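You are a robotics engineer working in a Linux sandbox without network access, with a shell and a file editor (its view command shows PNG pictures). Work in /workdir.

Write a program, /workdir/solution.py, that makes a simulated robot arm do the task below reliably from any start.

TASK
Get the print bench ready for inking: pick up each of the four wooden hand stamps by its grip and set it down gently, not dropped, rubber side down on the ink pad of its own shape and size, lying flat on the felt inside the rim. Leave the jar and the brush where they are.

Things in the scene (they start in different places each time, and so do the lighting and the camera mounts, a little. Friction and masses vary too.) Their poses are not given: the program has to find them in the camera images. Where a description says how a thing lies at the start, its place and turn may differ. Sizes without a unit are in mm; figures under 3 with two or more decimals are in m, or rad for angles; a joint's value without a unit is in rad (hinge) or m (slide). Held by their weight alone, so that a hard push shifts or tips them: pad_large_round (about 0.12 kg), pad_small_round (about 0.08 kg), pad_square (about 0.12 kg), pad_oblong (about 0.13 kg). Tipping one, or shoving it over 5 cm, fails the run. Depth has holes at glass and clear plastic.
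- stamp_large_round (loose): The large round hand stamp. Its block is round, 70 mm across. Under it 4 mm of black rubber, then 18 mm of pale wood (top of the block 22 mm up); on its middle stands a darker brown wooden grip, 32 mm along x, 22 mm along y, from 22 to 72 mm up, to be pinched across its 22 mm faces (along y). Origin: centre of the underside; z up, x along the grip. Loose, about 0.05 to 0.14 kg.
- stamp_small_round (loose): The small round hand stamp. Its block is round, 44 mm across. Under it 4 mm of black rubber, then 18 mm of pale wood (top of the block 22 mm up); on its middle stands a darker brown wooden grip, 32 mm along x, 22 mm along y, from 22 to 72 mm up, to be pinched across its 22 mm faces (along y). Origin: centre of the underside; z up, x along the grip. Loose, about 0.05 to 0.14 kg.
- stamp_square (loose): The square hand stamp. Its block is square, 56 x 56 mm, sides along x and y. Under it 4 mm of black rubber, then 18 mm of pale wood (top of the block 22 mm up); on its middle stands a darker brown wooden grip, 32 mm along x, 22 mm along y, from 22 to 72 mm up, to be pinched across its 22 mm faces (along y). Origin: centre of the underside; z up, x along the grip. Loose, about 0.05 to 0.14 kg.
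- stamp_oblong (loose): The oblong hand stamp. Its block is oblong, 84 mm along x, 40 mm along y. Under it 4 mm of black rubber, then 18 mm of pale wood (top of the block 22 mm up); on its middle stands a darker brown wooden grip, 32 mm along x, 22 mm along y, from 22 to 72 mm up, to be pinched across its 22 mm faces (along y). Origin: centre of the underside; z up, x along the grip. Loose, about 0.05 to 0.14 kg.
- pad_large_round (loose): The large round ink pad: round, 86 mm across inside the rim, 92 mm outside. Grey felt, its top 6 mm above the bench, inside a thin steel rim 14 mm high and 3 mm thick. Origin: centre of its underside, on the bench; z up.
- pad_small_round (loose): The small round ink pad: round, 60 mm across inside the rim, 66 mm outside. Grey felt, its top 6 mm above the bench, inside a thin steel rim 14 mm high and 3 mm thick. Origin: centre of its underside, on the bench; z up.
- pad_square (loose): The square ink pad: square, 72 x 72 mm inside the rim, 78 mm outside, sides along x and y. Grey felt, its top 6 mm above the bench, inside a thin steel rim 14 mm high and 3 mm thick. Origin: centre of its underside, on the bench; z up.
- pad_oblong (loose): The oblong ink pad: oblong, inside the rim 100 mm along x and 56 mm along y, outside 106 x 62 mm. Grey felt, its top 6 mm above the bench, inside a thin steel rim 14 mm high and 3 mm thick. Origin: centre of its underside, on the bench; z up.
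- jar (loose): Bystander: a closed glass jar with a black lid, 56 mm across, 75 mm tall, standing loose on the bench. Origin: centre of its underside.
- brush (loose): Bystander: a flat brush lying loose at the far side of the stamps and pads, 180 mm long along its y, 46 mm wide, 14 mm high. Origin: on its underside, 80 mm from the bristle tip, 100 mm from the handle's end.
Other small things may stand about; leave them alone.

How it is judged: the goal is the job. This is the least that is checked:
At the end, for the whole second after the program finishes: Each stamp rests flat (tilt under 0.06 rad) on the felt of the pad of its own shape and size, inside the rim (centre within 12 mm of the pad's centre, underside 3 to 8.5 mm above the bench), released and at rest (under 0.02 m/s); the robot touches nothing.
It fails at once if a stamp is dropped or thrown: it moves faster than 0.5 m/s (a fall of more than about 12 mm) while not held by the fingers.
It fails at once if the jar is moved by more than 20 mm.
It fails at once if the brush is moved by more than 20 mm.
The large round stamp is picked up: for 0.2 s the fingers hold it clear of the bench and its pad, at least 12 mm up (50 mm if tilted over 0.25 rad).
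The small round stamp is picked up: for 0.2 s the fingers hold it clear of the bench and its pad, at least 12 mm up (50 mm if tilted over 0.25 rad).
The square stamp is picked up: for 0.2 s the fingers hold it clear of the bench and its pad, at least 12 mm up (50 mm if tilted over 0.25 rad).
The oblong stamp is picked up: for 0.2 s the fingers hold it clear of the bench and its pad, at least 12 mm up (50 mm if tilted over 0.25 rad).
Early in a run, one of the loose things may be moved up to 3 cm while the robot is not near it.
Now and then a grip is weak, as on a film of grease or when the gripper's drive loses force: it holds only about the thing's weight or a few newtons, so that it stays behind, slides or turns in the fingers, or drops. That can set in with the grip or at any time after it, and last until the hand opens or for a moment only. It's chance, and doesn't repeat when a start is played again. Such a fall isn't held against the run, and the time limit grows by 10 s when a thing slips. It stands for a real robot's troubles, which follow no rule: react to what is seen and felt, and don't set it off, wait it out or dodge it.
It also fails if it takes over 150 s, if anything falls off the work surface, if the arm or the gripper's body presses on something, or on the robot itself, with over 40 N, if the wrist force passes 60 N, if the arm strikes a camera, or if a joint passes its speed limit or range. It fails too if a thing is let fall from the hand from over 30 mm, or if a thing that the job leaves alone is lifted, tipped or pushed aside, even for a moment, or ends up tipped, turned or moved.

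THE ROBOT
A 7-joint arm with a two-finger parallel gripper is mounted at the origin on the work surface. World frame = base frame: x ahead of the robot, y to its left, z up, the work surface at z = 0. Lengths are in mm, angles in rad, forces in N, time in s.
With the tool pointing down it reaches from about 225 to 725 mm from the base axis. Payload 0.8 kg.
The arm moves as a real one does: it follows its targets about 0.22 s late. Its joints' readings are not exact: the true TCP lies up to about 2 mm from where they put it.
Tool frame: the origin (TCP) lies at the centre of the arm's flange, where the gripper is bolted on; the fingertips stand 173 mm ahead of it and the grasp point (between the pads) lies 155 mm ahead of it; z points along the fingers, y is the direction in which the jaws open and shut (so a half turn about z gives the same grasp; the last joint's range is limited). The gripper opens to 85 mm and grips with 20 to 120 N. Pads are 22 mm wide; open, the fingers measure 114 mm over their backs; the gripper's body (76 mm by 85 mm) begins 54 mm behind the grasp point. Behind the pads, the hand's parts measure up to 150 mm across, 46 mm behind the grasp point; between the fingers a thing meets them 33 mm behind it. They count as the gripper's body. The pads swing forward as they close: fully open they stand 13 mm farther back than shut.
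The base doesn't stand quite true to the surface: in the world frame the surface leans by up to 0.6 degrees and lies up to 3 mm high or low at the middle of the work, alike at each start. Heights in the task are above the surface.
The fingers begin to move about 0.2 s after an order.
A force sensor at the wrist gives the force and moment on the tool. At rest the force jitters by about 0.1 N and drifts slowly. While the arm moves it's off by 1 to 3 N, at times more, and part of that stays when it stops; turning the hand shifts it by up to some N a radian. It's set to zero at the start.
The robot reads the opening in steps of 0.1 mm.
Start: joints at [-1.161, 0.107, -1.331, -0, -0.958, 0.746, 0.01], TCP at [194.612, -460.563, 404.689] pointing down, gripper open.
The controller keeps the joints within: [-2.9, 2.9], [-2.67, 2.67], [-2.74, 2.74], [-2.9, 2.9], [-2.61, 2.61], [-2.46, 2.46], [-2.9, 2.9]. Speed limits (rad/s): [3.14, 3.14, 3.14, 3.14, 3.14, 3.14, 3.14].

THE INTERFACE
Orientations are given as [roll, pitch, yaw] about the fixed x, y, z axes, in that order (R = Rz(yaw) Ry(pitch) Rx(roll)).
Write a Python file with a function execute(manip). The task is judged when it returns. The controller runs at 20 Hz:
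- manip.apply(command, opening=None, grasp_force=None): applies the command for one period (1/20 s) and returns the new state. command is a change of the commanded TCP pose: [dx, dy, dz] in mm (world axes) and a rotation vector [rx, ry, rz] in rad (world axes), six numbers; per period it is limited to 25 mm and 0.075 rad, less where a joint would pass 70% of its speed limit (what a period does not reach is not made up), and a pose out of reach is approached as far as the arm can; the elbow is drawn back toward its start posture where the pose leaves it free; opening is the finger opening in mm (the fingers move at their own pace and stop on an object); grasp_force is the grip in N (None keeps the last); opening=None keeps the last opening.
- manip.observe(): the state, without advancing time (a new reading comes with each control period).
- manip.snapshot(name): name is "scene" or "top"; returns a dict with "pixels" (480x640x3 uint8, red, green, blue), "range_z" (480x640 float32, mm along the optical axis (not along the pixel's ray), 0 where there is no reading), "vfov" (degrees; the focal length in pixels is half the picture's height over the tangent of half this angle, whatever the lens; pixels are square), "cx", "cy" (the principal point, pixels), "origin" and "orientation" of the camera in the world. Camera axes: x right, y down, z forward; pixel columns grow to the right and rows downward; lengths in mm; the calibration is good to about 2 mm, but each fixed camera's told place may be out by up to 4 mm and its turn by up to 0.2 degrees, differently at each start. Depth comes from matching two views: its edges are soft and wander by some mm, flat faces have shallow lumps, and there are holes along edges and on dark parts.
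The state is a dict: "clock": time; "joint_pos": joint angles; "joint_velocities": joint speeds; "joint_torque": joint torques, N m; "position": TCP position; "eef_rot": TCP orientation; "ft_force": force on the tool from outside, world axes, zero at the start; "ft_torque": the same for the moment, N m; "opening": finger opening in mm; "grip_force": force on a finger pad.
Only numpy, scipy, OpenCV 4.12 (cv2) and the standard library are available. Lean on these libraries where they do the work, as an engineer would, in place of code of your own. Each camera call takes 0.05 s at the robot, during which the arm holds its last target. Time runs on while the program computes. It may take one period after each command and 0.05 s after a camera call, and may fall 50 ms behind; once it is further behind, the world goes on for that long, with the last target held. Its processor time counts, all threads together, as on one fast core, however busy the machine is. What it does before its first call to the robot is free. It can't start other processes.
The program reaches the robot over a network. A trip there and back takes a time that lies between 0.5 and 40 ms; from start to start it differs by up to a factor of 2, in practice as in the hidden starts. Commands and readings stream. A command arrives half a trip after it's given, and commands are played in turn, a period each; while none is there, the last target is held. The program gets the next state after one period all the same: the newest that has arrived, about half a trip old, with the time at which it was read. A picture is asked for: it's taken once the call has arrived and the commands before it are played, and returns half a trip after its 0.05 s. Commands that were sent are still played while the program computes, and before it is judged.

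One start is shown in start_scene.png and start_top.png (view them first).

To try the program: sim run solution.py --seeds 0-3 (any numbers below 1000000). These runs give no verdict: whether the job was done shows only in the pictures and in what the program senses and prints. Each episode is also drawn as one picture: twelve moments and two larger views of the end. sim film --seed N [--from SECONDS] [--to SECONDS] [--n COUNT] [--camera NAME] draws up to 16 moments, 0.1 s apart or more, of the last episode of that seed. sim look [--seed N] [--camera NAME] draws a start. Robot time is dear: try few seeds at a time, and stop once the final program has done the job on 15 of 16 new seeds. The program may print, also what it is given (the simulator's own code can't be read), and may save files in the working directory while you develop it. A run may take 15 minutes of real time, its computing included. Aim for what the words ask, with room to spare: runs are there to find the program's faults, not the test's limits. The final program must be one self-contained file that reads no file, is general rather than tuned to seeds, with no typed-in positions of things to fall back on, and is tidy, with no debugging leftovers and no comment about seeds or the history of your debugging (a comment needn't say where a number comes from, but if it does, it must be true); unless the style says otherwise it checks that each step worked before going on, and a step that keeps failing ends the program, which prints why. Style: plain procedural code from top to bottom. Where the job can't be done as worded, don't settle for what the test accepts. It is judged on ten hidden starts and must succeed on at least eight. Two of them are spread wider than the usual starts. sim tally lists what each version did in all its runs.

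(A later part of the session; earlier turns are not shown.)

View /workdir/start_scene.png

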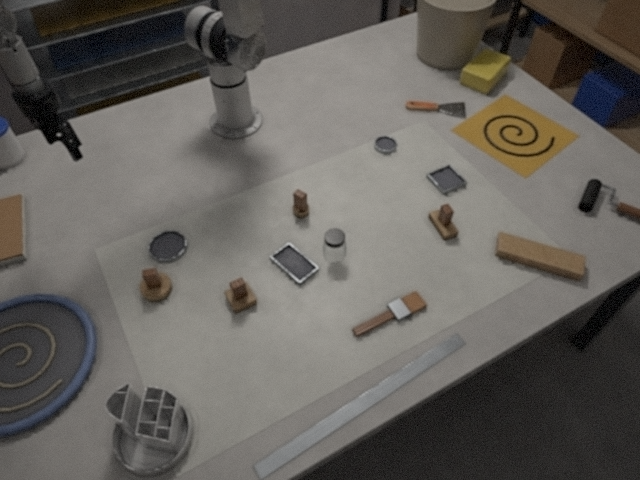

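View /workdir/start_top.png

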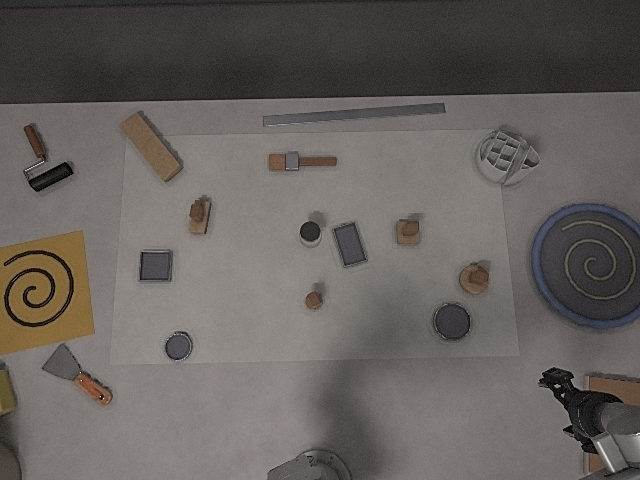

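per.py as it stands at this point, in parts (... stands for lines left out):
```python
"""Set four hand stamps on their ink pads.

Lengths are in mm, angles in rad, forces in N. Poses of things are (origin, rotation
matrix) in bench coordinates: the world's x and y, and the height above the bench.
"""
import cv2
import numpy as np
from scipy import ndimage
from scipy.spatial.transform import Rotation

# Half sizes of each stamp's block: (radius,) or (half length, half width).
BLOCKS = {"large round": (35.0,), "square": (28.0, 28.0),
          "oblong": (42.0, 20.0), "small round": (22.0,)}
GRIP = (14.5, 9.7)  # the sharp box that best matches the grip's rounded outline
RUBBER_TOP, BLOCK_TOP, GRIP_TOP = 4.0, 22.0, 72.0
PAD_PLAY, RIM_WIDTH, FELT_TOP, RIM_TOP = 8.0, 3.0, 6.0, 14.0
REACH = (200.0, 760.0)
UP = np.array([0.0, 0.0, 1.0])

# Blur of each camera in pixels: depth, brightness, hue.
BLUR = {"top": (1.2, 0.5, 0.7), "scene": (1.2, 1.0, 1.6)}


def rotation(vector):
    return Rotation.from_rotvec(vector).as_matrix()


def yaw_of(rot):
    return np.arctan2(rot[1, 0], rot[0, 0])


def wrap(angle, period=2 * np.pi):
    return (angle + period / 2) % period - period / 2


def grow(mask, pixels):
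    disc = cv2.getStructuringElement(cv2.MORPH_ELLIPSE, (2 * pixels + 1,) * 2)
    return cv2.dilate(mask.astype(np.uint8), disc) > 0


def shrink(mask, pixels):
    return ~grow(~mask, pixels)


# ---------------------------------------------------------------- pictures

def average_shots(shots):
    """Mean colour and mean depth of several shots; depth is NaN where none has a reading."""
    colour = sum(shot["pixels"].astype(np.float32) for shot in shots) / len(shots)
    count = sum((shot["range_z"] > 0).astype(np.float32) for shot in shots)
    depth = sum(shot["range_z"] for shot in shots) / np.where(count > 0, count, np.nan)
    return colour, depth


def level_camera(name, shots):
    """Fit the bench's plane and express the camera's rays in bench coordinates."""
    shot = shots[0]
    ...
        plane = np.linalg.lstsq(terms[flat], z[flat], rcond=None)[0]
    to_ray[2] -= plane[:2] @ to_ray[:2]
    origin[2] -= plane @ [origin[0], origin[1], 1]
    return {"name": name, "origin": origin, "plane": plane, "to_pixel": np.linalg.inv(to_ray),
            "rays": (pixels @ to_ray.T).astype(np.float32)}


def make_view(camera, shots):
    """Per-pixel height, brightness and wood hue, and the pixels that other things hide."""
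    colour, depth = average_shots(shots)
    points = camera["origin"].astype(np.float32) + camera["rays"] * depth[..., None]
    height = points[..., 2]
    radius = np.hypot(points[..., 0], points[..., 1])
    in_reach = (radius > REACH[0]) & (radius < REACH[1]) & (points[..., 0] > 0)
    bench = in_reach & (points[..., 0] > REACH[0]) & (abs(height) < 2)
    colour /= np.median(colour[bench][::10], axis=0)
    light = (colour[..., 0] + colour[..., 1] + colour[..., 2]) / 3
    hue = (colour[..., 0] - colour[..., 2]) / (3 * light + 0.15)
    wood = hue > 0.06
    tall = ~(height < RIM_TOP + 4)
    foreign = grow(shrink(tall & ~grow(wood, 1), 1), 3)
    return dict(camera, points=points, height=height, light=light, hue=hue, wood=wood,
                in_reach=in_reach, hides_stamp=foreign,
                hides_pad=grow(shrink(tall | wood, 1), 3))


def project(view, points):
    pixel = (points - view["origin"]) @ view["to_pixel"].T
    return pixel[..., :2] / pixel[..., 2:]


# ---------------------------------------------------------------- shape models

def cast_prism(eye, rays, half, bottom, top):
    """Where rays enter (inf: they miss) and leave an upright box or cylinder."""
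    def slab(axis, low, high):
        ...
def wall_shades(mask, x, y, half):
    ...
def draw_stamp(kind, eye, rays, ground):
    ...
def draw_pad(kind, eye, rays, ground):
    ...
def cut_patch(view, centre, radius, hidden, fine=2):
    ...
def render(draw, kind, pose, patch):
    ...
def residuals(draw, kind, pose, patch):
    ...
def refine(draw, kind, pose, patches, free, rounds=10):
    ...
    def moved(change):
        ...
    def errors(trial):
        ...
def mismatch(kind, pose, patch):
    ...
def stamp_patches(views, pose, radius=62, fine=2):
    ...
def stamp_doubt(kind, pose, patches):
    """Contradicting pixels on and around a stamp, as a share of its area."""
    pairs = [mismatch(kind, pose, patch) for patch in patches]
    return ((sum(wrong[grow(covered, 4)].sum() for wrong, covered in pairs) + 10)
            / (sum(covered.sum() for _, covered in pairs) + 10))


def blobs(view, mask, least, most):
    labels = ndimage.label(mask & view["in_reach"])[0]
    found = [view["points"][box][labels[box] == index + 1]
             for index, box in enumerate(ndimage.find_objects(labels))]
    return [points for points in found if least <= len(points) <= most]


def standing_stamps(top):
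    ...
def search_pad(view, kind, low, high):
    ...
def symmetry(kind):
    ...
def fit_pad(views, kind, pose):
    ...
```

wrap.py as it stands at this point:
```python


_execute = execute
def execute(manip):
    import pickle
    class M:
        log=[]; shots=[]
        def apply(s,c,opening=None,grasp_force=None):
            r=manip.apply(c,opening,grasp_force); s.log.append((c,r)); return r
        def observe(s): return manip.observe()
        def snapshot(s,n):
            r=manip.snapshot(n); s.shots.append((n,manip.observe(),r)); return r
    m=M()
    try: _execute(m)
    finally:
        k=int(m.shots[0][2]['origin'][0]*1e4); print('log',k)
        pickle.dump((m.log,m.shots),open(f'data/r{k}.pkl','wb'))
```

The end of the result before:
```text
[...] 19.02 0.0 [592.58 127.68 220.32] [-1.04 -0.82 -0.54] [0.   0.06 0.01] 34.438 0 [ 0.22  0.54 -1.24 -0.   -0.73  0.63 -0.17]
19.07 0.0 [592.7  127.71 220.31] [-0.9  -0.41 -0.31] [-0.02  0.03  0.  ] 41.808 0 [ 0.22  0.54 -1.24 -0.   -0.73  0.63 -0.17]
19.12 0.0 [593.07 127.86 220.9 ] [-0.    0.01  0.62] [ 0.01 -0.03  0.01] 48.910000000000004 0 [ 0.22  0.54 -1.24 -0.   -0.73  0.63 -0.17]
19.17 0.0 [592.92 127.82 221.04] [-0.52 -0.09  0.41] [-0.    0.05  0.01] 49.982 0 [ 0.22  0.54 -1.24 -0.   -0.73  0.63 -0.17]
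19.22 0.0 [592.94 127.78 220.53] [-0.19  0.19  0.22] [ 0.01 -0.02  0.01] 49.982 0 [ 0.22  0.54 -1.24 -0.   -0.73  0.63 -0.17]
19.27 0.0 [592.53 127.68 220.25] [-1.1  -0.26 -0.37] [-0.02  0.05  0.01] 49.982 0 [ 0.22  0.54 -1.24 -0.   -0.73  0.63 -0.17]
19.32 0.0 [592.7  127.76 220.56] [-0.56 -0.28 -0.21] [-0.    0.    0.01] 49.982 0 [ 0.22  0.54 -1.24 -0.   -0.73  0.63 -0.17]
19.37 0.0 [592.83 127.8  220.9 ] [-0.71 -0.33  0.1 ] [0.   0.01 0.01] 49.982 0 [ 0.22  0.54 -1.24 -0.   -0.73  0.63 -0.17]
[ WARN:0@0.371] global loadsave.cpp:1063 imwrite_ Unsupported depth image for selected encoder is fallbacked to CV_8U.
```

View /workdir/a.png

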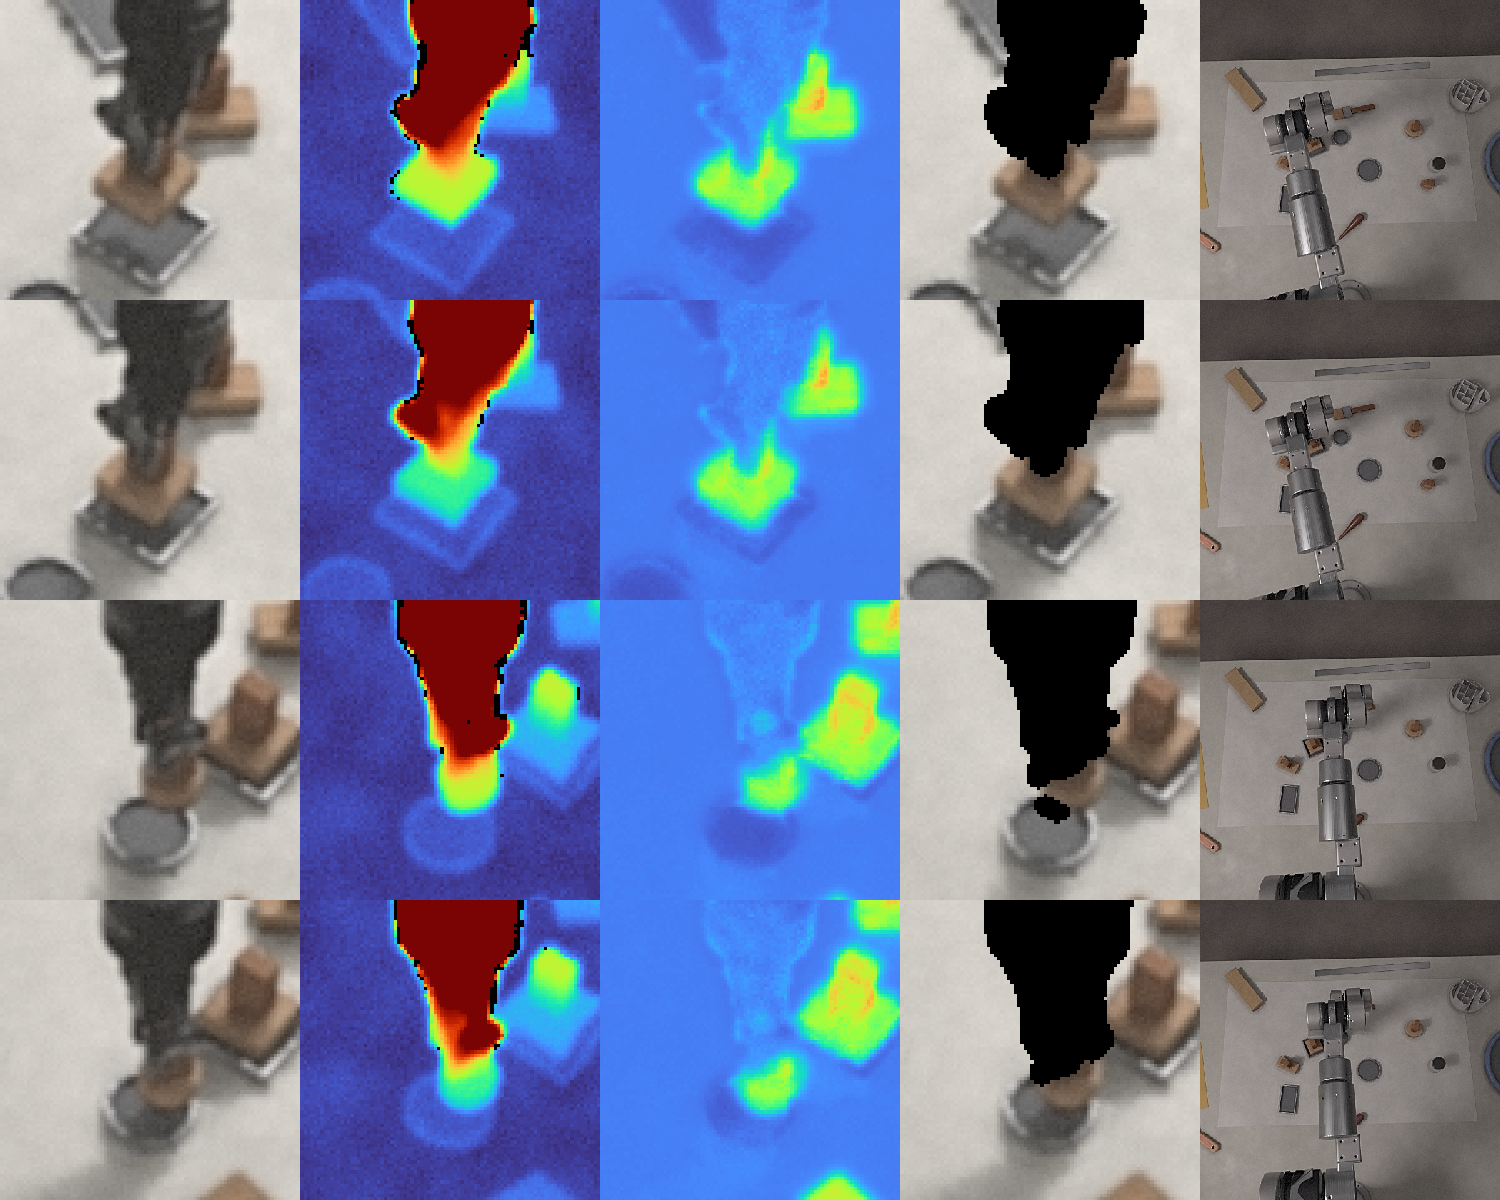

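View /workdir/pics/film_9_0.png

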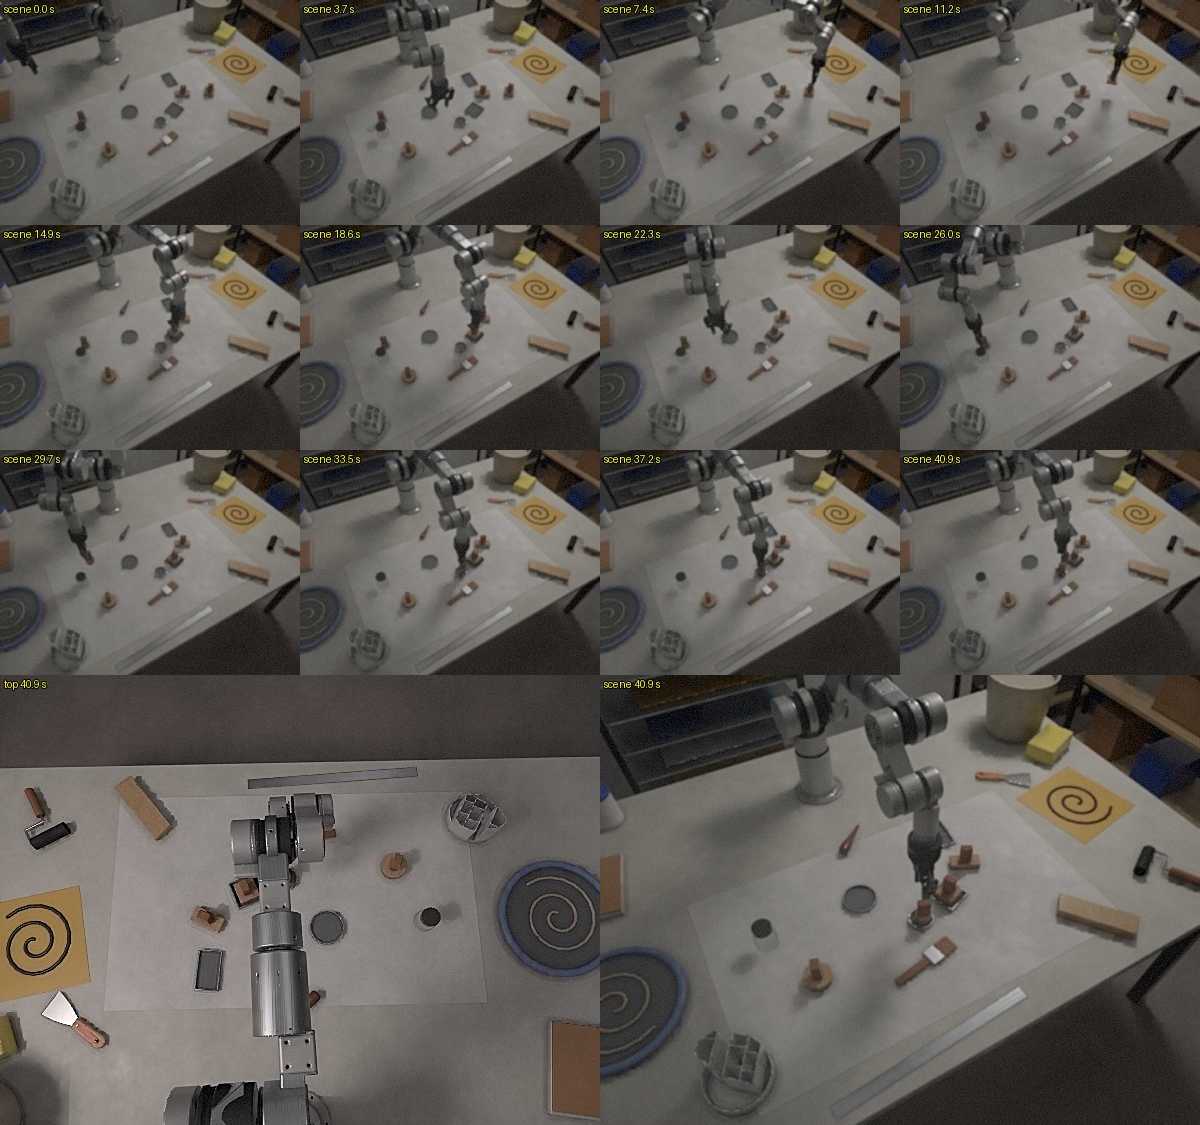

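```bash
cd /workdir; python3 - <<'E'
s=open('per.py').read()
head='''"""Set four hand stamps on their ink pads.

With the arm parked, shape models are fitted to both cameras' pictures. One stamp is then
picked up, held over its pad, measured there, and lowered until it touches. The arm parks
again, and the next survey shows whether the stamp is seated and where all things are now.

Lengths are in mm, angles in rad, forces in N. A pose is (origin, rotation matrix) in bench
coordinates: the world's x and y, and the height above the bench.
"""
import cv2
import numpy as np
from scipy import ndimage
from scipy.optimize import linear_sum_assignment
from scipy.spatial.distance import cdist
from scipy.spatial.transform import Rotation

# Half sizes of each stamp's block: (radius,) or (half length, half width).
BLOCKS = {"large round": (35.0,), "square": (28.0, 28.0),
          "oblong": (42.0, 20.0), "small round": (22.0,)}
GRIP = (14.5, 9.7)  # half sizes of the sharp box that looks most like the grip
GRIP_WIDTH = 22.0
RUBBER_TOP, BLOCK_TOP, GRIP_TOP = 4.0, 22.0, 72.0
PAD_PLAY, RIM_WIDTH, FELT_TOP, RIM_TOP = 8.0, 3.0, 6.0, 14.0

# Blur of each camera in pixels: depth, brightness, hue.
BLUR = {"top": (1.2, 0.5, 0.7), "scene": (1.2, 1.0, 1.6)}
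SHOTS = 5  # pictures averaged for one view
REACH = (200.0, 790.0)  # things are looked for this far from the base
MAX_DOUBT = 0.4
MIN_PAD_SCORE = 0.4

PERIOD = 0.05
GRASP_POINT = 155.0  # ahead of the flange
GRASP_HEIGHT = 57.0  # of the grasp point above a stamp's underside
GRASP_FORCE = 60.0
FINGER_THICKNESS = 14.5
RELEASE_OPENING = 40.0
HOVER_HEIGHT = 130.0  # of the grasp point, when the empty hand is clear of stamps and jar
CARRY_HEIGHT = 50.0  # of a held stamp's underside, when only pads are below
TOUCH_FORCE, BUMP_FORCE = 3.0, 15.0
TRIES = 4

UP = np.array([0.0, 0.0, 1.0])
FLIP = np.diag([1.0, -1.0, -1.0])  # between a stamp's axes and those of the hand holding it


class StepFailed(Exception):
    """A step did not work; the message says why."""


'''
s=head+s[s.index('def rotation(vector)'):]
s=s.replace('''def wrap(''','''def tilt_of(rot):
    return np.arccos(np.clip(rot[2, 2], -1, 1))


def bearing_of(point):
    return np.arctan2(point[1], point[0])


def wrap(''',1)
a=s.index('def make_view'); b=s.index('def project')
s=s[:a]+'''def make_view(camera, shots):
    """Per-pixel height, brightness and wood hue, and the pixels that other things hide."""
    colour, depth = average_shots(shots)
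    points = camera["origin"].astype(np.float32) + camera["rays"] * depth[..., None]
    height = points[..., 2]
    radius = np.hypot(points[..., 0], points[..., 1])
    in_reach = (radius > REACH[0]) & (radius < REACH[1]) & (points[..., 0] > 0)
    bench = in_reach & (points[..., 0] > REACH[0]) & (abs(height) < 2)
    colour /= np.median(colour[bench][::10], axis=0)
    light = (colour[..., 0] + colour[..., 1] + colour[..., 2]) / 3
    hue = (colour[..., 0] - colour[..., 2]) / (3 * light + 0.15)
    wood = hue > 0.06
    tall = ~(height < RIM_TOP + 4)
    return dict(camera, points=points, height=height, light=light, hue=hue, wood=wood,
                in_reach=in_reach, hides_stamp=grow(shrink(tall & ~grow(wood, 1), 1), 3),
                hides_pad=grow(shrink(tall | (wood & (height > FELT_TOP)), 1), 3))


def take_shots(manip, name):
    return [manip.snapshot(name) for _ in range(SHOTS)]


'''+s[b:]
s=s.replace('def blobs(','# ---------------------------------------------------------------- finding things\n\ndef blobs(')
s+='''

def find_pads(top):
    """Rough poses of the four pads, searched for over the whole reach."""
    view, spots = dict(top, hides_pad=top["hides_pad"] | ~top["in_reach"]), []
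    for kind in BLOCKS:
        spot = search_pad(view, kind, np.array([0, -REACH[1]]), np.full(2, REACH[1]))[1][0][:2]
        view["hides_pad"] |= np.linalg.norm(top["points"][..., :2] - spot, axis=2) < 40
        spots.append(spot)
    matches = [[search_pad(top, kind, spot - 15, spot + 15) for spot in spots] for kind in BLOCKS]
    order = linear_sum_assignment([[-score for score, _ in row] for row in matches])[1]
    pads = {}
    for kind, row, index in zip(BLOCKS, matches, order):
        score, pads[kind] = row[index]
        if score < MIN_PAD_SCORE:
            raise StepFailed(f"the {kind} pad is not to be seen")
    return pads


def follow_pad(views, kind, pose):
    """A pad's pose, given where it was before it may have been shifted."""
    score, rough = search_pad(views[0], kind, pose[0][:2] - 40, pose[0][:2] + 40)
    stayed = search_pad(views[0], kind, pose[0][:2] - 2.5, pose[0][:2] + 2.5)[0]
    return fit_pad(views, kind, rough if score > stayed + 0.05 else pose)


def fit_stamp(views, kind, pose):
    """A stamp's exact pose, or None if the pictures do not bear it out."""
    patches = stamp_patches(views, pose)
    pose = refine(draw_stamp, kind, pose, patches, list(range(6)), rounds=15)
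    return pose if stamp_doubt(kind, pose, patches) < MAX_DOUBT else None


def calibrate(manip):
    """Level the cameras and shift them to agree on where things are. Also returns the pads."""
    shots = {name: take_shots(manip, name) for name in BLUR}
    cameras = [level_camera(name, shots[name]) for name in BLUR]
    views = [make_view(camera, shots[camera["name"]]) for camera in cameras]
    pads, stamps = find_pads(views[0]), standing_stamps(views[0])
    places = [[fit_pad([view], kind, pose)[0] for kind, pose in pads.items()]
              + [refine(draw_stamp, kind, pose, stamp_patches([view], pose), [0, 1, 2, 5])[0]
                 for kind, pose in stamps.items()] for view in views]
    gap = np.median(np.subtract(places[1], places[0]), axis=0)[:2]
    cameras[0]["origin"][:2] += 0.4 * gap
    cameras[1]["origin"][:2] -= 0.6 * gap
    return cameras, pads


def survey(manip, cameras, pads):
    """The stamps, the pads and all that stands on the bench, seen with the arm parked."""
    views = [make_view(camera, take_shots(manip, camera["name"])) for camera in cameras]
    top = views[0]
    rough = standing_stamps(top)
    stamps = {kind: fit_stamp(views, kind, rough[kind]) if kind in rough else None
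              for kind in BLOCKS}
    arm = grow(top["height"] > 200, 6)
    standing = shrink(top["height"] > 4, 1) & top["in_reach"] & ~arm
    return {"stamps": stamps, "side view": views[1], "obstacles": top["points"][standing],
            "pads": {kind: follow_pad(views, kind, pose) for kind, pose in pads.items()}}


def rim_gap(kind, stamp, pad):
    """The least gap between a stamp's block and its pad's rim; negative if they overlap."""
    offset = ((stamp[0] - pad[0]) @ pad[1])[:2]
    if len(BLOCKS[kind]) == 1:
        return PAD_PLAY - np.linalg.norm(offset)
    extent = abs(offset) + abs(pad[1].T @ stamp[1])[:2, :2] @ BLOCKS[kind]
    return PAD_PLAY + (BLOCKS[kind] - extent).min()


def is_seated(kind, stamp, pad):
    """Whether a stamp lies on its felt. Next to the rim it must be plainly low and level."""
    if stamp is None:
        return False
    gap, rise, tilt = rim_gap(kind, stamp, pad), stamp[0][2] - FELT_TOP, tilt_of(stamp[1])
    return (gap > 2 and rise < 5 and tilt < 0.15) or (gap > -2 and rise < 2 and tilt < 0.06)


def side_view(manip, scene):
    """A new view from the oblique camera, which sees under the hand."""
    return make_view(scene["side view"], take_shots(manip, "scene"))


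def has_changed(before, now, centre, radius, hidden):
    """Whether heights around a point differ between two views."""
    near = np.linalg.norm(before["points"][..., :2] - centre[:2], axis=2) < radius
    slope = np.hypot(*np.gradient(before["height"]))
    change = np.nan_to_num((now["height"] - before["height"]) / (3 + slope))
    return (shrink(abs(cv2.blur(change, (3, 3))) > 1, 1) & near & ~hidden).sum() > 12


def locate_held(before, now, kind, expected):
    """The origin of the stamp in the hand, which may have slid down between the fingers."""
    height = now["height"]
    fingers = (height > expected[0][2] + BLOCK_TOP + 6) & ~now["wood"]
    bystanders = ~(before["height"] < RIM_TOP + 4) & ~(abs(height - before["height"]) > 6)
    views = [dict(now, hides_stamp=grow(fingers, 1) | grow(shrink(bystanders, 1), 3))]
    patches = stamp_patches(views, (expected[0] - 25 * UP, expected[1]), radius=70)
    trials = [(expected[0] - slide * UP, expected[1]) for slide in (0, 10, 20, 30)]
    pose = min(trials, key=lambda trial: mismatch(kind, trial, patches[0])[0].sum())
    pose = refine(draw_stamp, kind, pose, patches, [0, 1, 2])
    return pose[0] if stamp_doubt(kind, pose, patches) < 0.6 else expected[0]


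# ---------------------------------------------------------------- motion

def hand_pose(robot):
    """The measured pose of the grasp point."""
    state = robot["manip"].observe()
    rot = Rotation.from_euler("xyz", state["eef_rot"]).as_matrix()
    point = state["position"] + GRASP_POINT * rot[:, 2]
    return point - UP * (robot["plane"] @ [point[0], point[1], 1]), rot


def command(robot, point, rot):
    """Send the grasp point's target for one period, and check that a held stamp is still held."""
    old_point, old_rot = robot["target"]
    shift = point - old_point
    shift += UP * (robot["plane"][:2] @ shift[:2]) - GRASP_POINT * (rot[:, 2] - old_rot[:, 2])
    robot["target"] = (point, rot)
    state = robot["manip"].apply(np.r_[shift, Rotation.from_matrix(rot @ old_rot.T).as_rotvec()])
    if robot["holding"] and state["opening"] < GRIP_WIDTH - 6:
        robot["holding"] = False
        raise StepFailed("it slipped out of the fingers")
    return state


def wait(robot, seconds):
    for _ in range(round(seconds / PERIOD)):
        command(robot, *robot["target"])
    return robot["manip"].observe()


def set_fingers(robot, opening):
    robot["manip"].apply(np.zeros(6), opening, GRASP_FORCE)


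def route(start, goal, shares, bulge):
    """Points of a path that swings about the base, bowed outward by bulge."""
    ends = [[np.hypot(*point[:2]), bearing_of(point), point[2]] for point in (start, goal)]
    radius, bearing, height = (np.c_[1 - shares, shares] @ ends).T
    radius += bulge * np.sin(np.pi * shares)
    return np.c_[radius * np.cos(bearing), radius * np.sin(bearing), height]


def move(robot, point, rot, speed, bulge=0.0, guarded=True):
    """Move smoothly along a route. The hand turns relative to the arm, the shorter way."""
    start, start_rot = robot["target"]
    swing = (bearing_of(point) - bearing_of(start)) * UP
    turn = Rotation.from_matrix(rotation(-swing) @ rot @ start_rot.T).as_rotvec()
    samples = route(start, point, np.linspace(0, 1, 21), bulge)
    length = 20 * np.linalg.norm(np.diff(samples, axis=0), axis=1).max()
    seconds = max(length / speed, np.linalg.norm(swing + turn) / 1.3,
                  np.linalg.norm(turn) / 1.8, np.linalg.norm(swing) / 1.3)
    ramp = np.hanning(int(np.clip(4 + length / 15, 4, 13)))[1:-1]
    shares = np.cumsum(np.convolve(np.ones(int(seconds / PERIOD) + 1), ramp))
    shares /= shares[-1]
    rest = robot["manip"].observe()["ft_force"]
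    for share, waypoint in zip(shares, route(start, point, shares, bulge)):
        state = command(robot, waypoint, rotation(share * swing) @ rotation(share * turn) @ start_rot)
        if guarded and np.linalg.norm(state["ft_force"] - rest) > BUMP_FORCE:
            command(robot, *hand_pose(robot))
            raise StepFailed("the hand bumped into something")


def settle(robot):
    """Let the arm come to rest, and make up what it lacks of its target."""
    point, rot = robot["target"]
    for allowed in (1.0, 1.5, 2.0, 3.0):
        wait(robot, 0.45)
        robot["target"] = hand_pose(robot)
        askew = Rotation.from_matrix(rot @ robot["target"][1].T).magnitude()
        if max(np.linalg.norm(point - robot["target"][0]), 100 * askew) < allowed:
            return
        move(robot, point, rot, 100)
    raise StepFailed("the arm does not reach its target")


def move_to_height(robot, height, speed, guarded=True):
    point, rot = robot["target"]
    move(robot, np.r_[point[:2], height], rot, speed, guarded=guarded)


def travel(robot, scene, point, rot):
    """Take the empty hand to a pose, above all that stands along the way."""
    start = robot["target"][0]
    path, obstacles = route(start, point, np.linspace(0, 1, 40), 0), scene["obstacles"]
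    needed = 45 + ((cdist(path[:, :2], obstacles[:, :2]) < 70) * obstacles[:, 2]).max(axis=1)
    if (needed > path[:, 2] + 5).any():
        move_to_height(robot, max(needed.max(), start[2]), 250, guarded=False)
        move(robot, np.r_[point[:2], max(needed.max(), point[2])], rot, 450, guarded=False)
    move(robot, point, rot, 450, guarded=False)


def touch_down(robot, lowest):
    """Lower the hand slowly until the stamp is borne from below; returns the hand's height."""
    forces = [wait(robot, 0.3)["ft_force"][2]]
    while robot["target"][0][2] > lowest and forces[-1] - np.median(forces) < TOUCH_FORCE:
        point, rot = robot["target"]
        forces.append(command(robot, point - 0.55 * UP, rot)["ft_force"][2])
    height = hand_pose(robot)[0][2]
    move_to_height(robot, height - 1, 100, guarded=False)
    return height


# ---------------------------------------------------------------- the steps of the job

def other_things(scene, kind):
    """Points of all that stands on the bench but this stamp."""
    origin, rot = scene["stamps"][kind]
    away = np.linalg.norm((scene["obstacles"] - origin) @ rot[:, :2], axis=1)
    return scene["obstacles"][away > max(48, np.linalg.norm(BLOCKS[kind]) + 8)]


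def free_opening(scene, stamp):
    """How wide the fingers may open around a stamp's grip, clear of its neighbours."""
    x, y, z = abs((scene["obstacles"] - stamp[0]) @ stamp[1]).T
    room = y[(x < 22) & (y > 35) & (z > 34)].min(initial=np.inf)
    return float(np.clip(2 * (room - FINGER_THICKNESS - 7), 36, 54))


def grasp(robot, scene, kind):
    """Pinch a stamp's grip; returns the grasp point's height above the stamp's underside."""
    origin, rot = scene["stamps"][kind]
    if origin[2] < 3 and tilt_of(rot) < 0.12:
        origin, rot = (origin + 30 * rot[:, 2]) * [1, 1, 0], rotation(yaw_of(rot) * UP)
    if abs(wrap(yaw_of(rot) - bearing_of(origin))) > np.pi / 2:
        rot = rot @ rotation(np.pi * UP)
    set_fingers(robot, free_opening(scene, (origin, rot)))
    travel(robot, scene, origin + HOVER_HEIGHT * rot[:, 2] / rot[2, 2], rot @ FLIP)
    settle(robot)
    view = side_view(robot["manip"], scene)
    if has_changed(scene["side view"], view, origin, 100, grow(view["height"] > 92, 6)):
        raise StepFailed("something there has moved since the survey")
    move(robot, origin + GRASP_HEIGHT * rot[:, 2], rot @ FLIP, 80)
    settle(robot)
    set_fingers(robot, 0)
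    opening = wait(robot, 0.6)["opening"]
    if abs(opening - GRIP_WIDTH) > 4:
        raise StepFailed(f"the fingers stopped at {opening:.0f} mm, not on the grip")
    robot["holding"] = True
    return (hand_pose(robot)[0] - origin) @ rot[:, 2]


def plan_carry(scene, kind):
    """A low route to the pad, over bare bench where possible: (bulge, underside height)."""
    things, radius = other_things(scene, kind), np.linalg.norm(BLOCKS[kind])
    plans = []
    for bulge in range(-160, 161, 20):
        path = route(scene["stamps"][kind][0], scene["pads"][kind][0],
                     np.linspace(0, 1, 50), bulge)[:, :2]
        reach = np.linalg.norm(path, axis=1)
        if bulge and (reach.min() < min(280, reach[0], reach[-1])
                      or reach.max() > max(690, reach[0], reach[-1])):
            continue
        gaps = cdist(path, things[:, :2]) - radius
        nearest = gaps.min(axis=0)
        # Leave room for the stamp to slide in the fingers, and for a neighbour to be shifted.
        height = max(CARRY_HEIGHT, things[nearest < 8, 2].max(initial=0) + 34,
                     things[nearest < 33, 2].max(initial=0) + 6)
        over_things = np.linalg.norm(np.diff(path, axis=0), axis=1) @ (gaps.min(axis=1) < 10)[1:]
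        plans.append((height + 0.3 * over_things + 0.1 * abs(bulge), bulge, height))
    return min(plans)[1:]


def placing_turn(robot, scene, kind, pad):
    """The hand's orientation that fits the pad, with the fingers least in the camera's way."""
    yaw = bearing_of(scene["side view"]["origin"] - pad[0])
    if len(BLOCKS[kind]) == 2:
        yaw += wrap(yaw_of(pad[1]) - yaw, symmetry(kind))
    point, rot = robot["target"]
    wrist = wrap(yaw_of(rot) - bearing_of(point))
    wrist += wrap(yaw - bearing_of(pad[0]) - wrist, np.pi)
    if abs(wrist) > 2.2:
        wrist = wrap(wrist, np.pi)
    return rotation((bearing_of(pad[0]) + wrist) * UP) @ FLIP


def carry(robot, scene, kind, hold):
    pad = scene["pads"][kind]
    bulge, height = plan_carry(scene, kind)
    move_to_height(robot, hold + height, 120)
    wait(robot, 0.25)
    move(robot, pad[0] + (hold + height) * UP, placing_turn(robot, scene, kind, pad), 200, bulge)
    wait(robot, 0.2)
    move_to_height(robot, hold + CARRY_HEIGHT, 120)


def set_down(robot, scene, kind, hold):
    """Centre the held stamp over its pad by sight, and lower it by touch onto the felt."""
    before = scene["side view"]
    for second_try in (False, True):
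        if second_try:
            move_to_height(robot, hold + CARRY_HEIGHT, 120)
        settle(robot)
        view = side_view(robot["manip"], scene)
        point, rot = hand_pose(robot)
        origin = locate_held(before, view, kind, (point - hold * UP, rot @ FLIP))
        pad = scene["pads"][kind]
        if has_changed(before, view, pad[0], np.linalg.norm(BLOCKS[kind]) + 40,
                       grow(view["hides_pad"] | before["hides_pad"], 2)):
            pad = scene["pads"][kind] = follow_pad([view], kind, pad)
        hang = point[2] - origin[2]
        if abs(hang - hold) < 5:
            hang = hold
        above = pad[0] + (point - origin) * [1, 1, 0]
        rot = placing_turn(robot, scene, kind, pad)
        move(robot, above + point[2] * UP, rot, 80)
        move_to_height(robot, hang + RIM_TOP + 7, 60)
        underside = touch_down(robot, hang + FELT_TOP - 9) - hang
        if underside < RIM_TOP - 3.5:
            return
    raise StepFailed(f"it came to rest {underside:.0f} mm up, above the felt")


def release_and_park(robot, scene):
    """Let go of the stamp, which is borne from below by now, and clear the cameras' view."""
    robot["holding"] = False
    set_fingers(robot, max(RELEASE_OPENING, robot["manip"].observe()["opening"]))
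    if wait(robot, 0.55)["opening"] < RELEASE_OPENING - 5:
        if wait(robot, 2.0)["opening"] < RELEASE_OPENING - 5:
            raise StepFailed("the fingers do not open")
    point, rot = robot["target"]
    move(robot, point + rot[:, 2] * max(HOVER_HEIGHT - point[2], 0) / rot[2, 2], rot, 160,
         guarded=False)
    travel(robot, scene, *robot["park"])
    wait(robot, 0.25)


def transfer(robot, scene, kind):
    """One try at taking a stamp to its pad; it ends with the arm parked and the hand empty."""
    try:
        hold = grasp(robot, scene, kind)
        carry(robot, scene, kind, hold)
        set_down(robot, scene, kind, hold)
    except StepFailed as reason:
        print(f"The {kind} stamp: {reason}.")
        if robot["holding"]:
            robot["holding"] = False
            touch_down(robot, GRASP_HEIGHT - 5)
    release_and_park(robot, scene)


def ink_stamps(manip):
    cameras, pads = calibrate(manip)
    plane = 0.7 * cameras[0]["plane"] + 0.3 * cameras[1]["plane"]
    robot = {"manip": manip, "plane": plane, "holding": False}
    robot["target"] = robot["park"] = hand_pose(robot)
    tries = dict.fromkeys(BLOCKS, 0)
    while True:
        scene = survey(manip, cameras, pads)
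        stamps, pads = scene["stamps"], scene["pads"]
        left = [kind for kind in BLOCKS if not is_seated(kind, stamps[kind], pads[kind])]
        if not left:
            return
        kind = min(left, key=lambda kind: stamps[kind] is None)
        if tries[kind] == TRIES:
            state = "not seen standing" if stamps[kind] is None else "not on its pad"
            raise StepFailed(f"the {kind} stamp is {state} after {TRIES} tries")
        tries[kind] += 1
        if stamps[kind] is not None:
            transfer(robot, scene, kind)


def execute(manip):
    try:
        ink_stamps(manip)
        print("All four stamps are seen on their pads.")
    except StepFailed as reason:
        print(f"Stopped: {reason}.")
'''
open('solution.py','w').write(s)
E
cat > wrap.py <<'E'


np.set_printoptions(precision=1,suppress=True,linewidth=200)
_execute,_survey,_held,_touch,_plan,_grasp,_rel,_chg = execute,survey,locate_held,touch_down,plan_carry,grasp,release_and_park,has_changed
def survey(m,c,pads):
    s=_survey(m,c,pads); o=[]
    for k in BLOCKS:
        p,q=s['stamps'][k],s['pads'][k]; mv=np.linalg.norm(q[0]-pads[k][0])
        if p is None: o.append(k+' NONE'); continue
        g=rim_gap(k,p,q); o.append('%s: gap %.1f z %.1f t %.2f pm %.1f'%(k[:2],g,p[0][2],tilt_of(p[1]),mv))
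    print('%.1f'%m.observe()['clock'],' | '.join(o)); return s
def locate_held(b,n,k,e):
    r=_held(b,n,k,e); _L.append('seen %s'%(r-e[0])); return r
_L=[]
def touch_down(r,l):
    h=_touch(r,l); _L.append('touch %.1f'%(h-l-3)); return h
def plan_carry(s,k):
    r=_plan(s,k); _L.append('plan %d %d'%r); return r
def has_changed(*a):
    r=_chg(*a)
    if r: _L.append('CHANGED')
    return r
def grasp(r,s,k):
    h=_grasp(r,s,k); st=r['manip'].observe(); _L.append('%s t %.1f op %.0f>%.1f F %.0f'%(k,st['clock'],free_opening(s,s['stamps'][k]),st['opening'],st['grip_force'])); return h
def release_and_park(r,s):
    print('     ',', '.join(_L),'end %.1f'%r['manip'].observe()['clock']); _L.clear(); _rel(r,s)
def execute(manip):
    import pickle
    class M:
        log=[]; shots=[]
        def apply(s,c,opening=None,grasp_force=None):
            r=manip.apply(c,opening,grasp_force); s.log.append((c,r)); return r
        def observe(s): return manip.observe()
        def snapshot(s,n):
            r=manip.snapshot(n); s.shots.append((n,manip.observe(),r)); return r
    m=M()
    try: _execute(m)
    finally:
        k=int(m.shots[0][2]['origin'][0]*1e4); print('log',k)
        pickle.dump((m.log,m.shots),open(f'data/r{k}.pkl','wb'))
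E
df -h . | tail -1; cat solution.py wrap.py > dev.py; sim run dev.py --seeds 0-3
```

```text
/dev/vda        252G  2.1G   80G   3% /
seed 0: stopped at 106.70 s: the program stopped with an error, or used up its computing time (106.7 s, 7.12 s of it while the program computed)
  peaks (forces smoothed over 0.04 s; joint_speed as a share of its limit): {'wrist_N': 38.6, 'joint_speed': 0.5}
  printed:
    Traceback (most recent call last):
      File "/workdir/dev.py", line 744, in execute
        pickle.dump((m.log,m.shots),open(f'data/r{k}.pkl','wb'))
        ~~~~~~~~~~~^^^^^^^^^^^^^^^^^^^^^^^^^^^^^^^^^^^^^^^^^^^^^
    OSError: [Errno 27] File too large
    2.5 la: gap -242.7 z 0.2 t 0.00 pm 2.0 | sq: gap -234.7 z -1.7 t 0.02 pm 3.2 | ob: gap -115.9 z -1.0 t 0.02 pm 3.4 | sm: gap -396.6 z -0.7 t 0.00 pm 2.7
          large round t 9.0 op 54>21.2 F 60, plan 0 50, seen [ 2.8  0.6 -0.3], touch 5.8 end 15.6
    20.0 la: gap 4.8 z 5.8 t 0.05 pm 0.6 | sq: gap -234.4 z -1.4 t 0.02 pm 0.0 | ob: gap -115.1 z -0.6 t 0.01 pm 0.1 | sm: gap -380.5 z -0.9 t 0.01 pm 0.1
    The square stamp: it slipped out of the fingers.
          square t 27.4 op 54>21.0 F 60, plan 20 50 end 28.0
    33.3 la: gap 3.8 z 6.0 t 0.07 pm 0.1 | sq: gap -233.7 z -2.0 t 0.02 pm 0.0 | ob: gap -115.5 z -0.9 t 0.01 pm 0.0 | sm: gap -380.7 z -0.6 t 0.02 pm 0.1
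          square t 40.7 op 54>21.0 F 60, plan 20 50, seen [ 2.1 -0.5 -1.4], touch 6.1 end 47.3
    52.9 la: gap 5.0 z 5.4 t 0.05 pm 0.0 | square NONE | ob: gap -115.2 z -0.6 t 0.01 pm 0.0 | sm: gap -380.9 z -0.7 t 0.01 pm 0.1
          oblong t 59.1 op 54>21.0 F 60, plan 0 50, seen [ 2.   0.9 -1.8], touch 6.1 end 65.2
    70.2 la: gap -231.7 z 3.7 t 0.03 pm 0.1 | square NONE | ob: gap 6.0 z 4.7 t 0.09 pm 1.3 | sm: gap -380.9 z -1.1 t 0.01 pm 0.1
    The large round stamp: the hand bumped into something.
          large round t 76.2 op 54>21.2 F 59, plan -40 113, touch 78.3 end 82.1
    85.9 la: gap 5.0 z 5.4 t 0.06 pm 0.8 | square NONE | ob: gap 5.7 z 5.3 t 0.10 pm 0.3 | sm: gap -375.9 z -1.4 t 0.14 pm 0.1
          small round t 90.8 op 54>21.4 F 63, plan 20 76, seen [ 9.2 -2.3  3.2], touch 3.8 end 99.0
    104.1 la: gap 5.2 z 5.2 t 0.05 pm 0.1 | square NONE | ob: gap 5.5 z 5.1 t 0.10 pm 0.1 | sm: gap 4.4 z 5.0 t 0.04 pm 0.2
    105.3 la: gap 4.7 z 5.3 t 0.06 pm 0.4 | square NONE | ob: gap 5.8 z 5.2 t 0.10 pm 0.1 | sm: gap 5.9 z 4.6 t 0.04 pm 0.1
    106.7 la: gap 4.5 z 5.4 t 0.05 pm 0.5 | square NONE | ob: gap 5.9 z 5.3 t 0.10 pm 0.3 | sm: gap 4.5 z 5.0 t 0.04 pm 0.1
    Stopped: the square stamp is not seen standing after 4 tries.
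    log 3108875
seed 1: stopped at 97.59 s: the program stopped with an error, or used up its computing time (97.59 s, 7.65 s of it while the program computed)
  peaks (forces smoothed over 0.04 s; joint_speed as a share of its limit): {'wrist_N': 53.3, 'joint_speed': 0.45}
  printed:
    Traceback (most recent call last):
      File "/workdir/dev.py", line 744, in execute
        pickle.dump((m.log,m.shots),open(f'data/r{k}.pkl','wb'))
        ~~~~~~~~~~~^^^^^^^^^^^^^^^^^^^^^^^^^^^^^^^^^^^^^^^^^^^^^
    OSError: [Errno 27] File too large
    2.5 la: gap -396.3 z -1.8 t 0.01 pm 5.5 | sq: gap -561.6 z -0.4 t 0.02 pm 5.3 | ob: gap -82.1 z -0.5 t 0.03 pm 2.9 | sm: gap -325.0 z -0.4 t 0.00 pm 3.0
          large round t 7.4 op 54>21.3 F 60, plan 60 106, seen [6.1 2.  1.6], touch 4.7 end 16.5
    20.7 la: gap 4.8 z 5.2 t 0.04 pm 0.4 | sq: gap -561.3 z -0.3 t 0.02 pm 0.1 | ob: gap -82.2 z -0.7 t 0.03 pm 0.1 | sm: gap -325.1 z -0.1 t 0.00 pm 0.0
          square t 25.9 op 54>21.3 F 60, plan 0 94, seen [0.5 6.7 1.9], touch 4.0 end 35.5
    41.4 la: gap 4.2 z 5.2 t 0.05 pm 0.2 | sq: gap 3.5 z 5.5 t 0.07 pm 0.3 | ob: gap -82.3 z -0.5 t 0.02 pm 0.0 | sm: gap -325.0 z -0.5 t 0.01 pm 0.1
          oblong t 47.9 op 54>21.3 F 59, plan 0 50, seen [ 1.6  3.1 -3.3], touch 6.2 end 53.6
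    58.7 la: gap 4.1 z 5.3 t 0.06 pm 0.3 | sq: gap 3.5 z 5.5 t 0.07 pm 0.1 | ob: gap 2.7 z 4.9 t 0.12 pm 0.2 | sm: gap -325.1 z -0.4 t 0.00 pm 0.1
          small round t 63.5 op 54>21.3 F 59, plan 0 50, seen [ 2.9  3.9 -0.8], touch -0.7 end 71.1
    76.0 la: gap 4.1 z 5.2 t 0.07 pm 0.1 | square NONE | ob: gap 2.7 z 4.8 t 0.12 pm 0.1 | sm: gap 5.6 z 3.9 t 0.05 pm 0.1
    77.3 la: gap -496.2 z 5.0 t 0.03 pm 0.3 | square NONE | ob: gap 2.6 z 5.0 t 0.12 pm 0.1 | sm: gap 5.4 z 4.8 t 0.05 pm 0.1
    The large round stamp: the hand bumped into something.
          large round t 84.1 op 54>21.3 F 59, plan 20 112, touch 80.4 end 91.2
    95.1 la: gap 4.4 z 5.2 t 0.06 pm 2.0 | square NONE | ob: gap 2.7 z 4.8 t 0.12 pm 0.0 | sm: gap 5.1 z 3.9 t 0.05 pm 0.2
    96.5 la: gap 4.4 z 5.1 t 0.06 pm 0.2 | square NONE | ob: gap 2.9 z 4.7 t 0.12 pm 0.0 | sm: gap 6.1 z 5.0 t 0.04 pm 0.3
    97.6 la: gap 4.8 z 5.4 t 0.06 pm 0.2 | square NONE | ob: gap 2.8 z 4.6 t 0.11 pm 0.0 | sm: gap 4.6 z 3.8 t 0.06 pm 0.2
    Stopped: the square stamp is not seen standing after 4 tries.
    log 2958665
seed 2: stopped at 102.91 s: the program stopped with an error, or used up its computing time (102.91 s, 6.79 s of it while the program computed)
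  peaks (forces smoothed over 0.04 s; joint_speed as a share of its limit): {'wrist_N': 7.4, 'joint_speed': 0.29}
  printed:
    Traceback (most recent call last):
      File "/workdir/dev.py", line 744, in execute
        pickle.dump((m.log,m.shots),open(f'data/r{k}.pkl','wb'))
        ~~~~~~~~~~~^^^^^^^^^^^^^^^^^^^^^^^^^^^^^^^^^^^^^^^^^^^^^
    OSError: [Errno 27] File too large
    2.6 la: gap -406.7 z -0.4 t 0.02 pm 5.8 | sq: gap -376.3 z -0.1 t 0.03 pm 4.5 | ob: gap -639.2 z -1.6 t 0.05 pm 4.1 | sm: gap -399.1 z -2.2 t 0.07 pm 3.9
          large round t 8.2 op 54>21.8 F 57, plan -160 78, seen [ 2.1  1.9 -0.3], touch 6.5 end 17.7
    21.9 la: gap 7.1 z 6.0 t 0.02 pm 1.0 | sq: gap -349.7 z 0.4 t 0.03 pm 0.0 | ob: gap -639.5 z -1.5 t 0.05 pm 0.1 | sm: gap -399.6 z -2.3 t 0.06 pm 0.0
    The square stamp: it slipped out of the fingers.
          square t 26.5 op 54>21.3 F 60, plan -120 50 end 27.2
    31.0 la: gap 7.3 z 5.6 t 0.02 pm 0.2 | sq: gap -348.8 z 0.3 t 0.04 pm 0.1 | ob: gap -639.3 z -1.5 t 0.05 pm 0.1 | sm: gap -399.5 z -2.3 t 0.06 pm 0.0
          square t 35.6 op 54>21.3 F 60, plan -120 50, seen [ 5.  -2.9  2.1], touch 5.2 end 44.1
    49.5 la: gap 6.7 z 6.1 t 0.01 pm 0.8 | square NONE | ob: gap -639.2 z -1.6 t 0.05 pm 0.0 | sm: gap -399.5 z -2.6 t 0.06 pm 0.0
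          oblong t 56.1 op 54>21.3 F 60, plan -160 50, seen [ 0.8  0.9 -1.1], touch 6.5 end 65.6
    69.9 la: gap -540.8 z 5.2 t 0.03 pm 0.2 | square NONE | ob: gap 5.5 z 4.2 t 0.03 pm 0.1 | sm: gap -399.4 z -2.4 t 0.06 pm 0.0
    The large round stamp: it slipped out of the fingers.
          large round t 76.3 op 54>21.3 F 59, plan -160 113 end 77.1
    82.0 la: gap 6.7 z 5.8 t 0.02 pm 0.1 | square NONE | ob: gap 5.3 z 4.3 t 0.03 pm 0.2 | sm: gap -399.4 z -2.8 t 0.06 pm 0.0
          small round t 87.7 op 54>21.3 F 59, plan -40 50, seen [ 0.7  3.7 -1.5], touch 5.4 end 95.7
    100.4 la: gap 6.9 z 5.8 t 0.01 pm 0.3 | square NONE | ob: gap 6.3 z 3.9 t 0.02 pm 0.6 | sm: gap 4.8 z 4.9 t 0.07 pm 0.2
    101.6 la: gap 6.9 z 5.6 t 0.02 pm 0.1 | square NONE | ob: gap 6.2 z 4.6 t 0.03 pm 0.1 | sm: gap 5.7 z 4.6 t 0.08 pm 1.4
    102.9 la: gap 6.5 z 5.8 t 0.02 pm 0.2 | square NONE | ob: gap 6.2 z 4.2 t 0.03 pm 0.2 | sm: gap 6.1 z 5.6 t 0.07 pm 0.1
    Stopped: the square stamp is not seen standing after 4 tries.
    log 3055442
seed 3: stopped at 98.25 s: the program stopped with an error, or used up its computing time (98.25 s, 8.22 s of it while the program computed)
  peaks (forces smoothed over 0.04 s; joint_speed as a share of its limit): {'wrist_N': 29.82, 'joint_speed': 0.29}
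  printed:
    Traceback (most recent call last):
      File "/workdir/dev.py", line 744, in execute
        pickle.dump((m.log,m.shots),open(f'data/r{k}.pkl','wb'))
        ~~~~~~~~~~~^^^^^^^^^^^^^^^^^^^^^^^^^^^^^^^^^^^^^^^^^^^^^
    OSError: [Errno 27] File too large
    2.8 la: gap -661.7 z -1.2 t 0.03 pm 2.0 | sq: gap -218.7 z -0.6 t 0.03 pm 2.0 | ob: gap -136.6 z 0.7 t 0.02 pm 1.0 | sm: gap -253.1 z -0.3 t 0.05 pm 2.0
          large round t 9.1 op 54>21.3 F 60, plan -120 50, seen [ 4.4 -0.5  1. ], touch 4.8 end 19.1
    23.5 la: gap 6.7 z 6.1 t 0.03 pm 1.5 | sq: gap -218.4 z -0.5 t 0.03 pm 0.1 | ob: gap -136.9 z 0.4 t 0.03 pm 0.1 | sm: gap -253.1 z -0.3 t 0.05 pm 0.1
          square t 29.8 op 54>21.2 F 60, plan -120 79, seen [-1.4 -2.2 -2. ], touch 6.9 end 38.9
    43.6 la: gap -427.9 z 4.0 t 0.03 pm 0.1 | square NONE | ob: gap -136.7 z 0.6 t 0.02 pm 0.0 | sm: gap -253.0 z -0.5 t 0.05 pm 0.0
    The large round stamp: the hand bumped into something.
          large round t 48.6 op 54>21.3 F 59, plan -40 114, touch 76.9 end 55.8
    59.5 la: gap 6.9 z 5.8 t 0.03 pm 0.1 | square NONE | ob: gap -136.9 z 0.6 t 0.03 pm 0.1 | sm: gap -253.3 z -0.2 t 0.05 pm 0.1
          oblong t 64.0 op 54>21.3 F 59, plan 0 75, seen [-1.9  0.3  0.2], touch 5.9 end 70.6
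    75.2 la: gap 7.0 z 6.0 t 0.02 pm 0.1 | square NONE | ob: gap 6.4 z 6.4 t 0.08 pm 2.7 | sm: gap -253.2 z -0.4 t 0.05 pm 0.1
          small round t 80.9 op 54>21.3 F 59, plan 40 50, seen [ 1.8 -2.1 -2.1], touch 6.6 end 87.8
    94.1 la: gap 7.4 z 5.9 t 0.01 pm 0.1 | square NONE | ob: gap 4.6 z 6.4 t 0.08 pm 2.5 | sm: gap 6.1 z 4.0 t 0.10 pm 2.1
    95.4 la: gap 7.6 z 5.8 t 0.01 pm 0.2 | square NONE | ob: gap 5.0 z 6.1 t 0.09 pm 0.7 | sm: gap 6.4 z 4.1 t 0.10 pm 0.1
    96.8 la: gap 7.2 z 5.8 t 0.03 pm 0.0 | square NONE | ob: gap 5.1 z 6.0 t 0.09 pm 0.1 | sm: gap 4.9 z 4.1 t 0.13 pm 0.2
    98.2 la: gap 6.5 z 5.8 t 0.03 pm 0.1 | square NONE | ob: gap 3.7 z 6.5 t 0.07 pm 0.6 | sm: gap 6.1 z 4.0 t 0.10 pm 0.1
    Stopped: the square stamp is not seen standing after 4 tries.
    log 3188073
seed 0 drawn, picture: /workdir/pics/film_13_0.png
seed 1 drawn, picture: /workdir/pics/film_13_1.png
seed 2 drawn, picture: /workdir/pics/film_13_2.png
seed 3 drawn, picture: /workdir/pics/film_13_3.png
4 run
```

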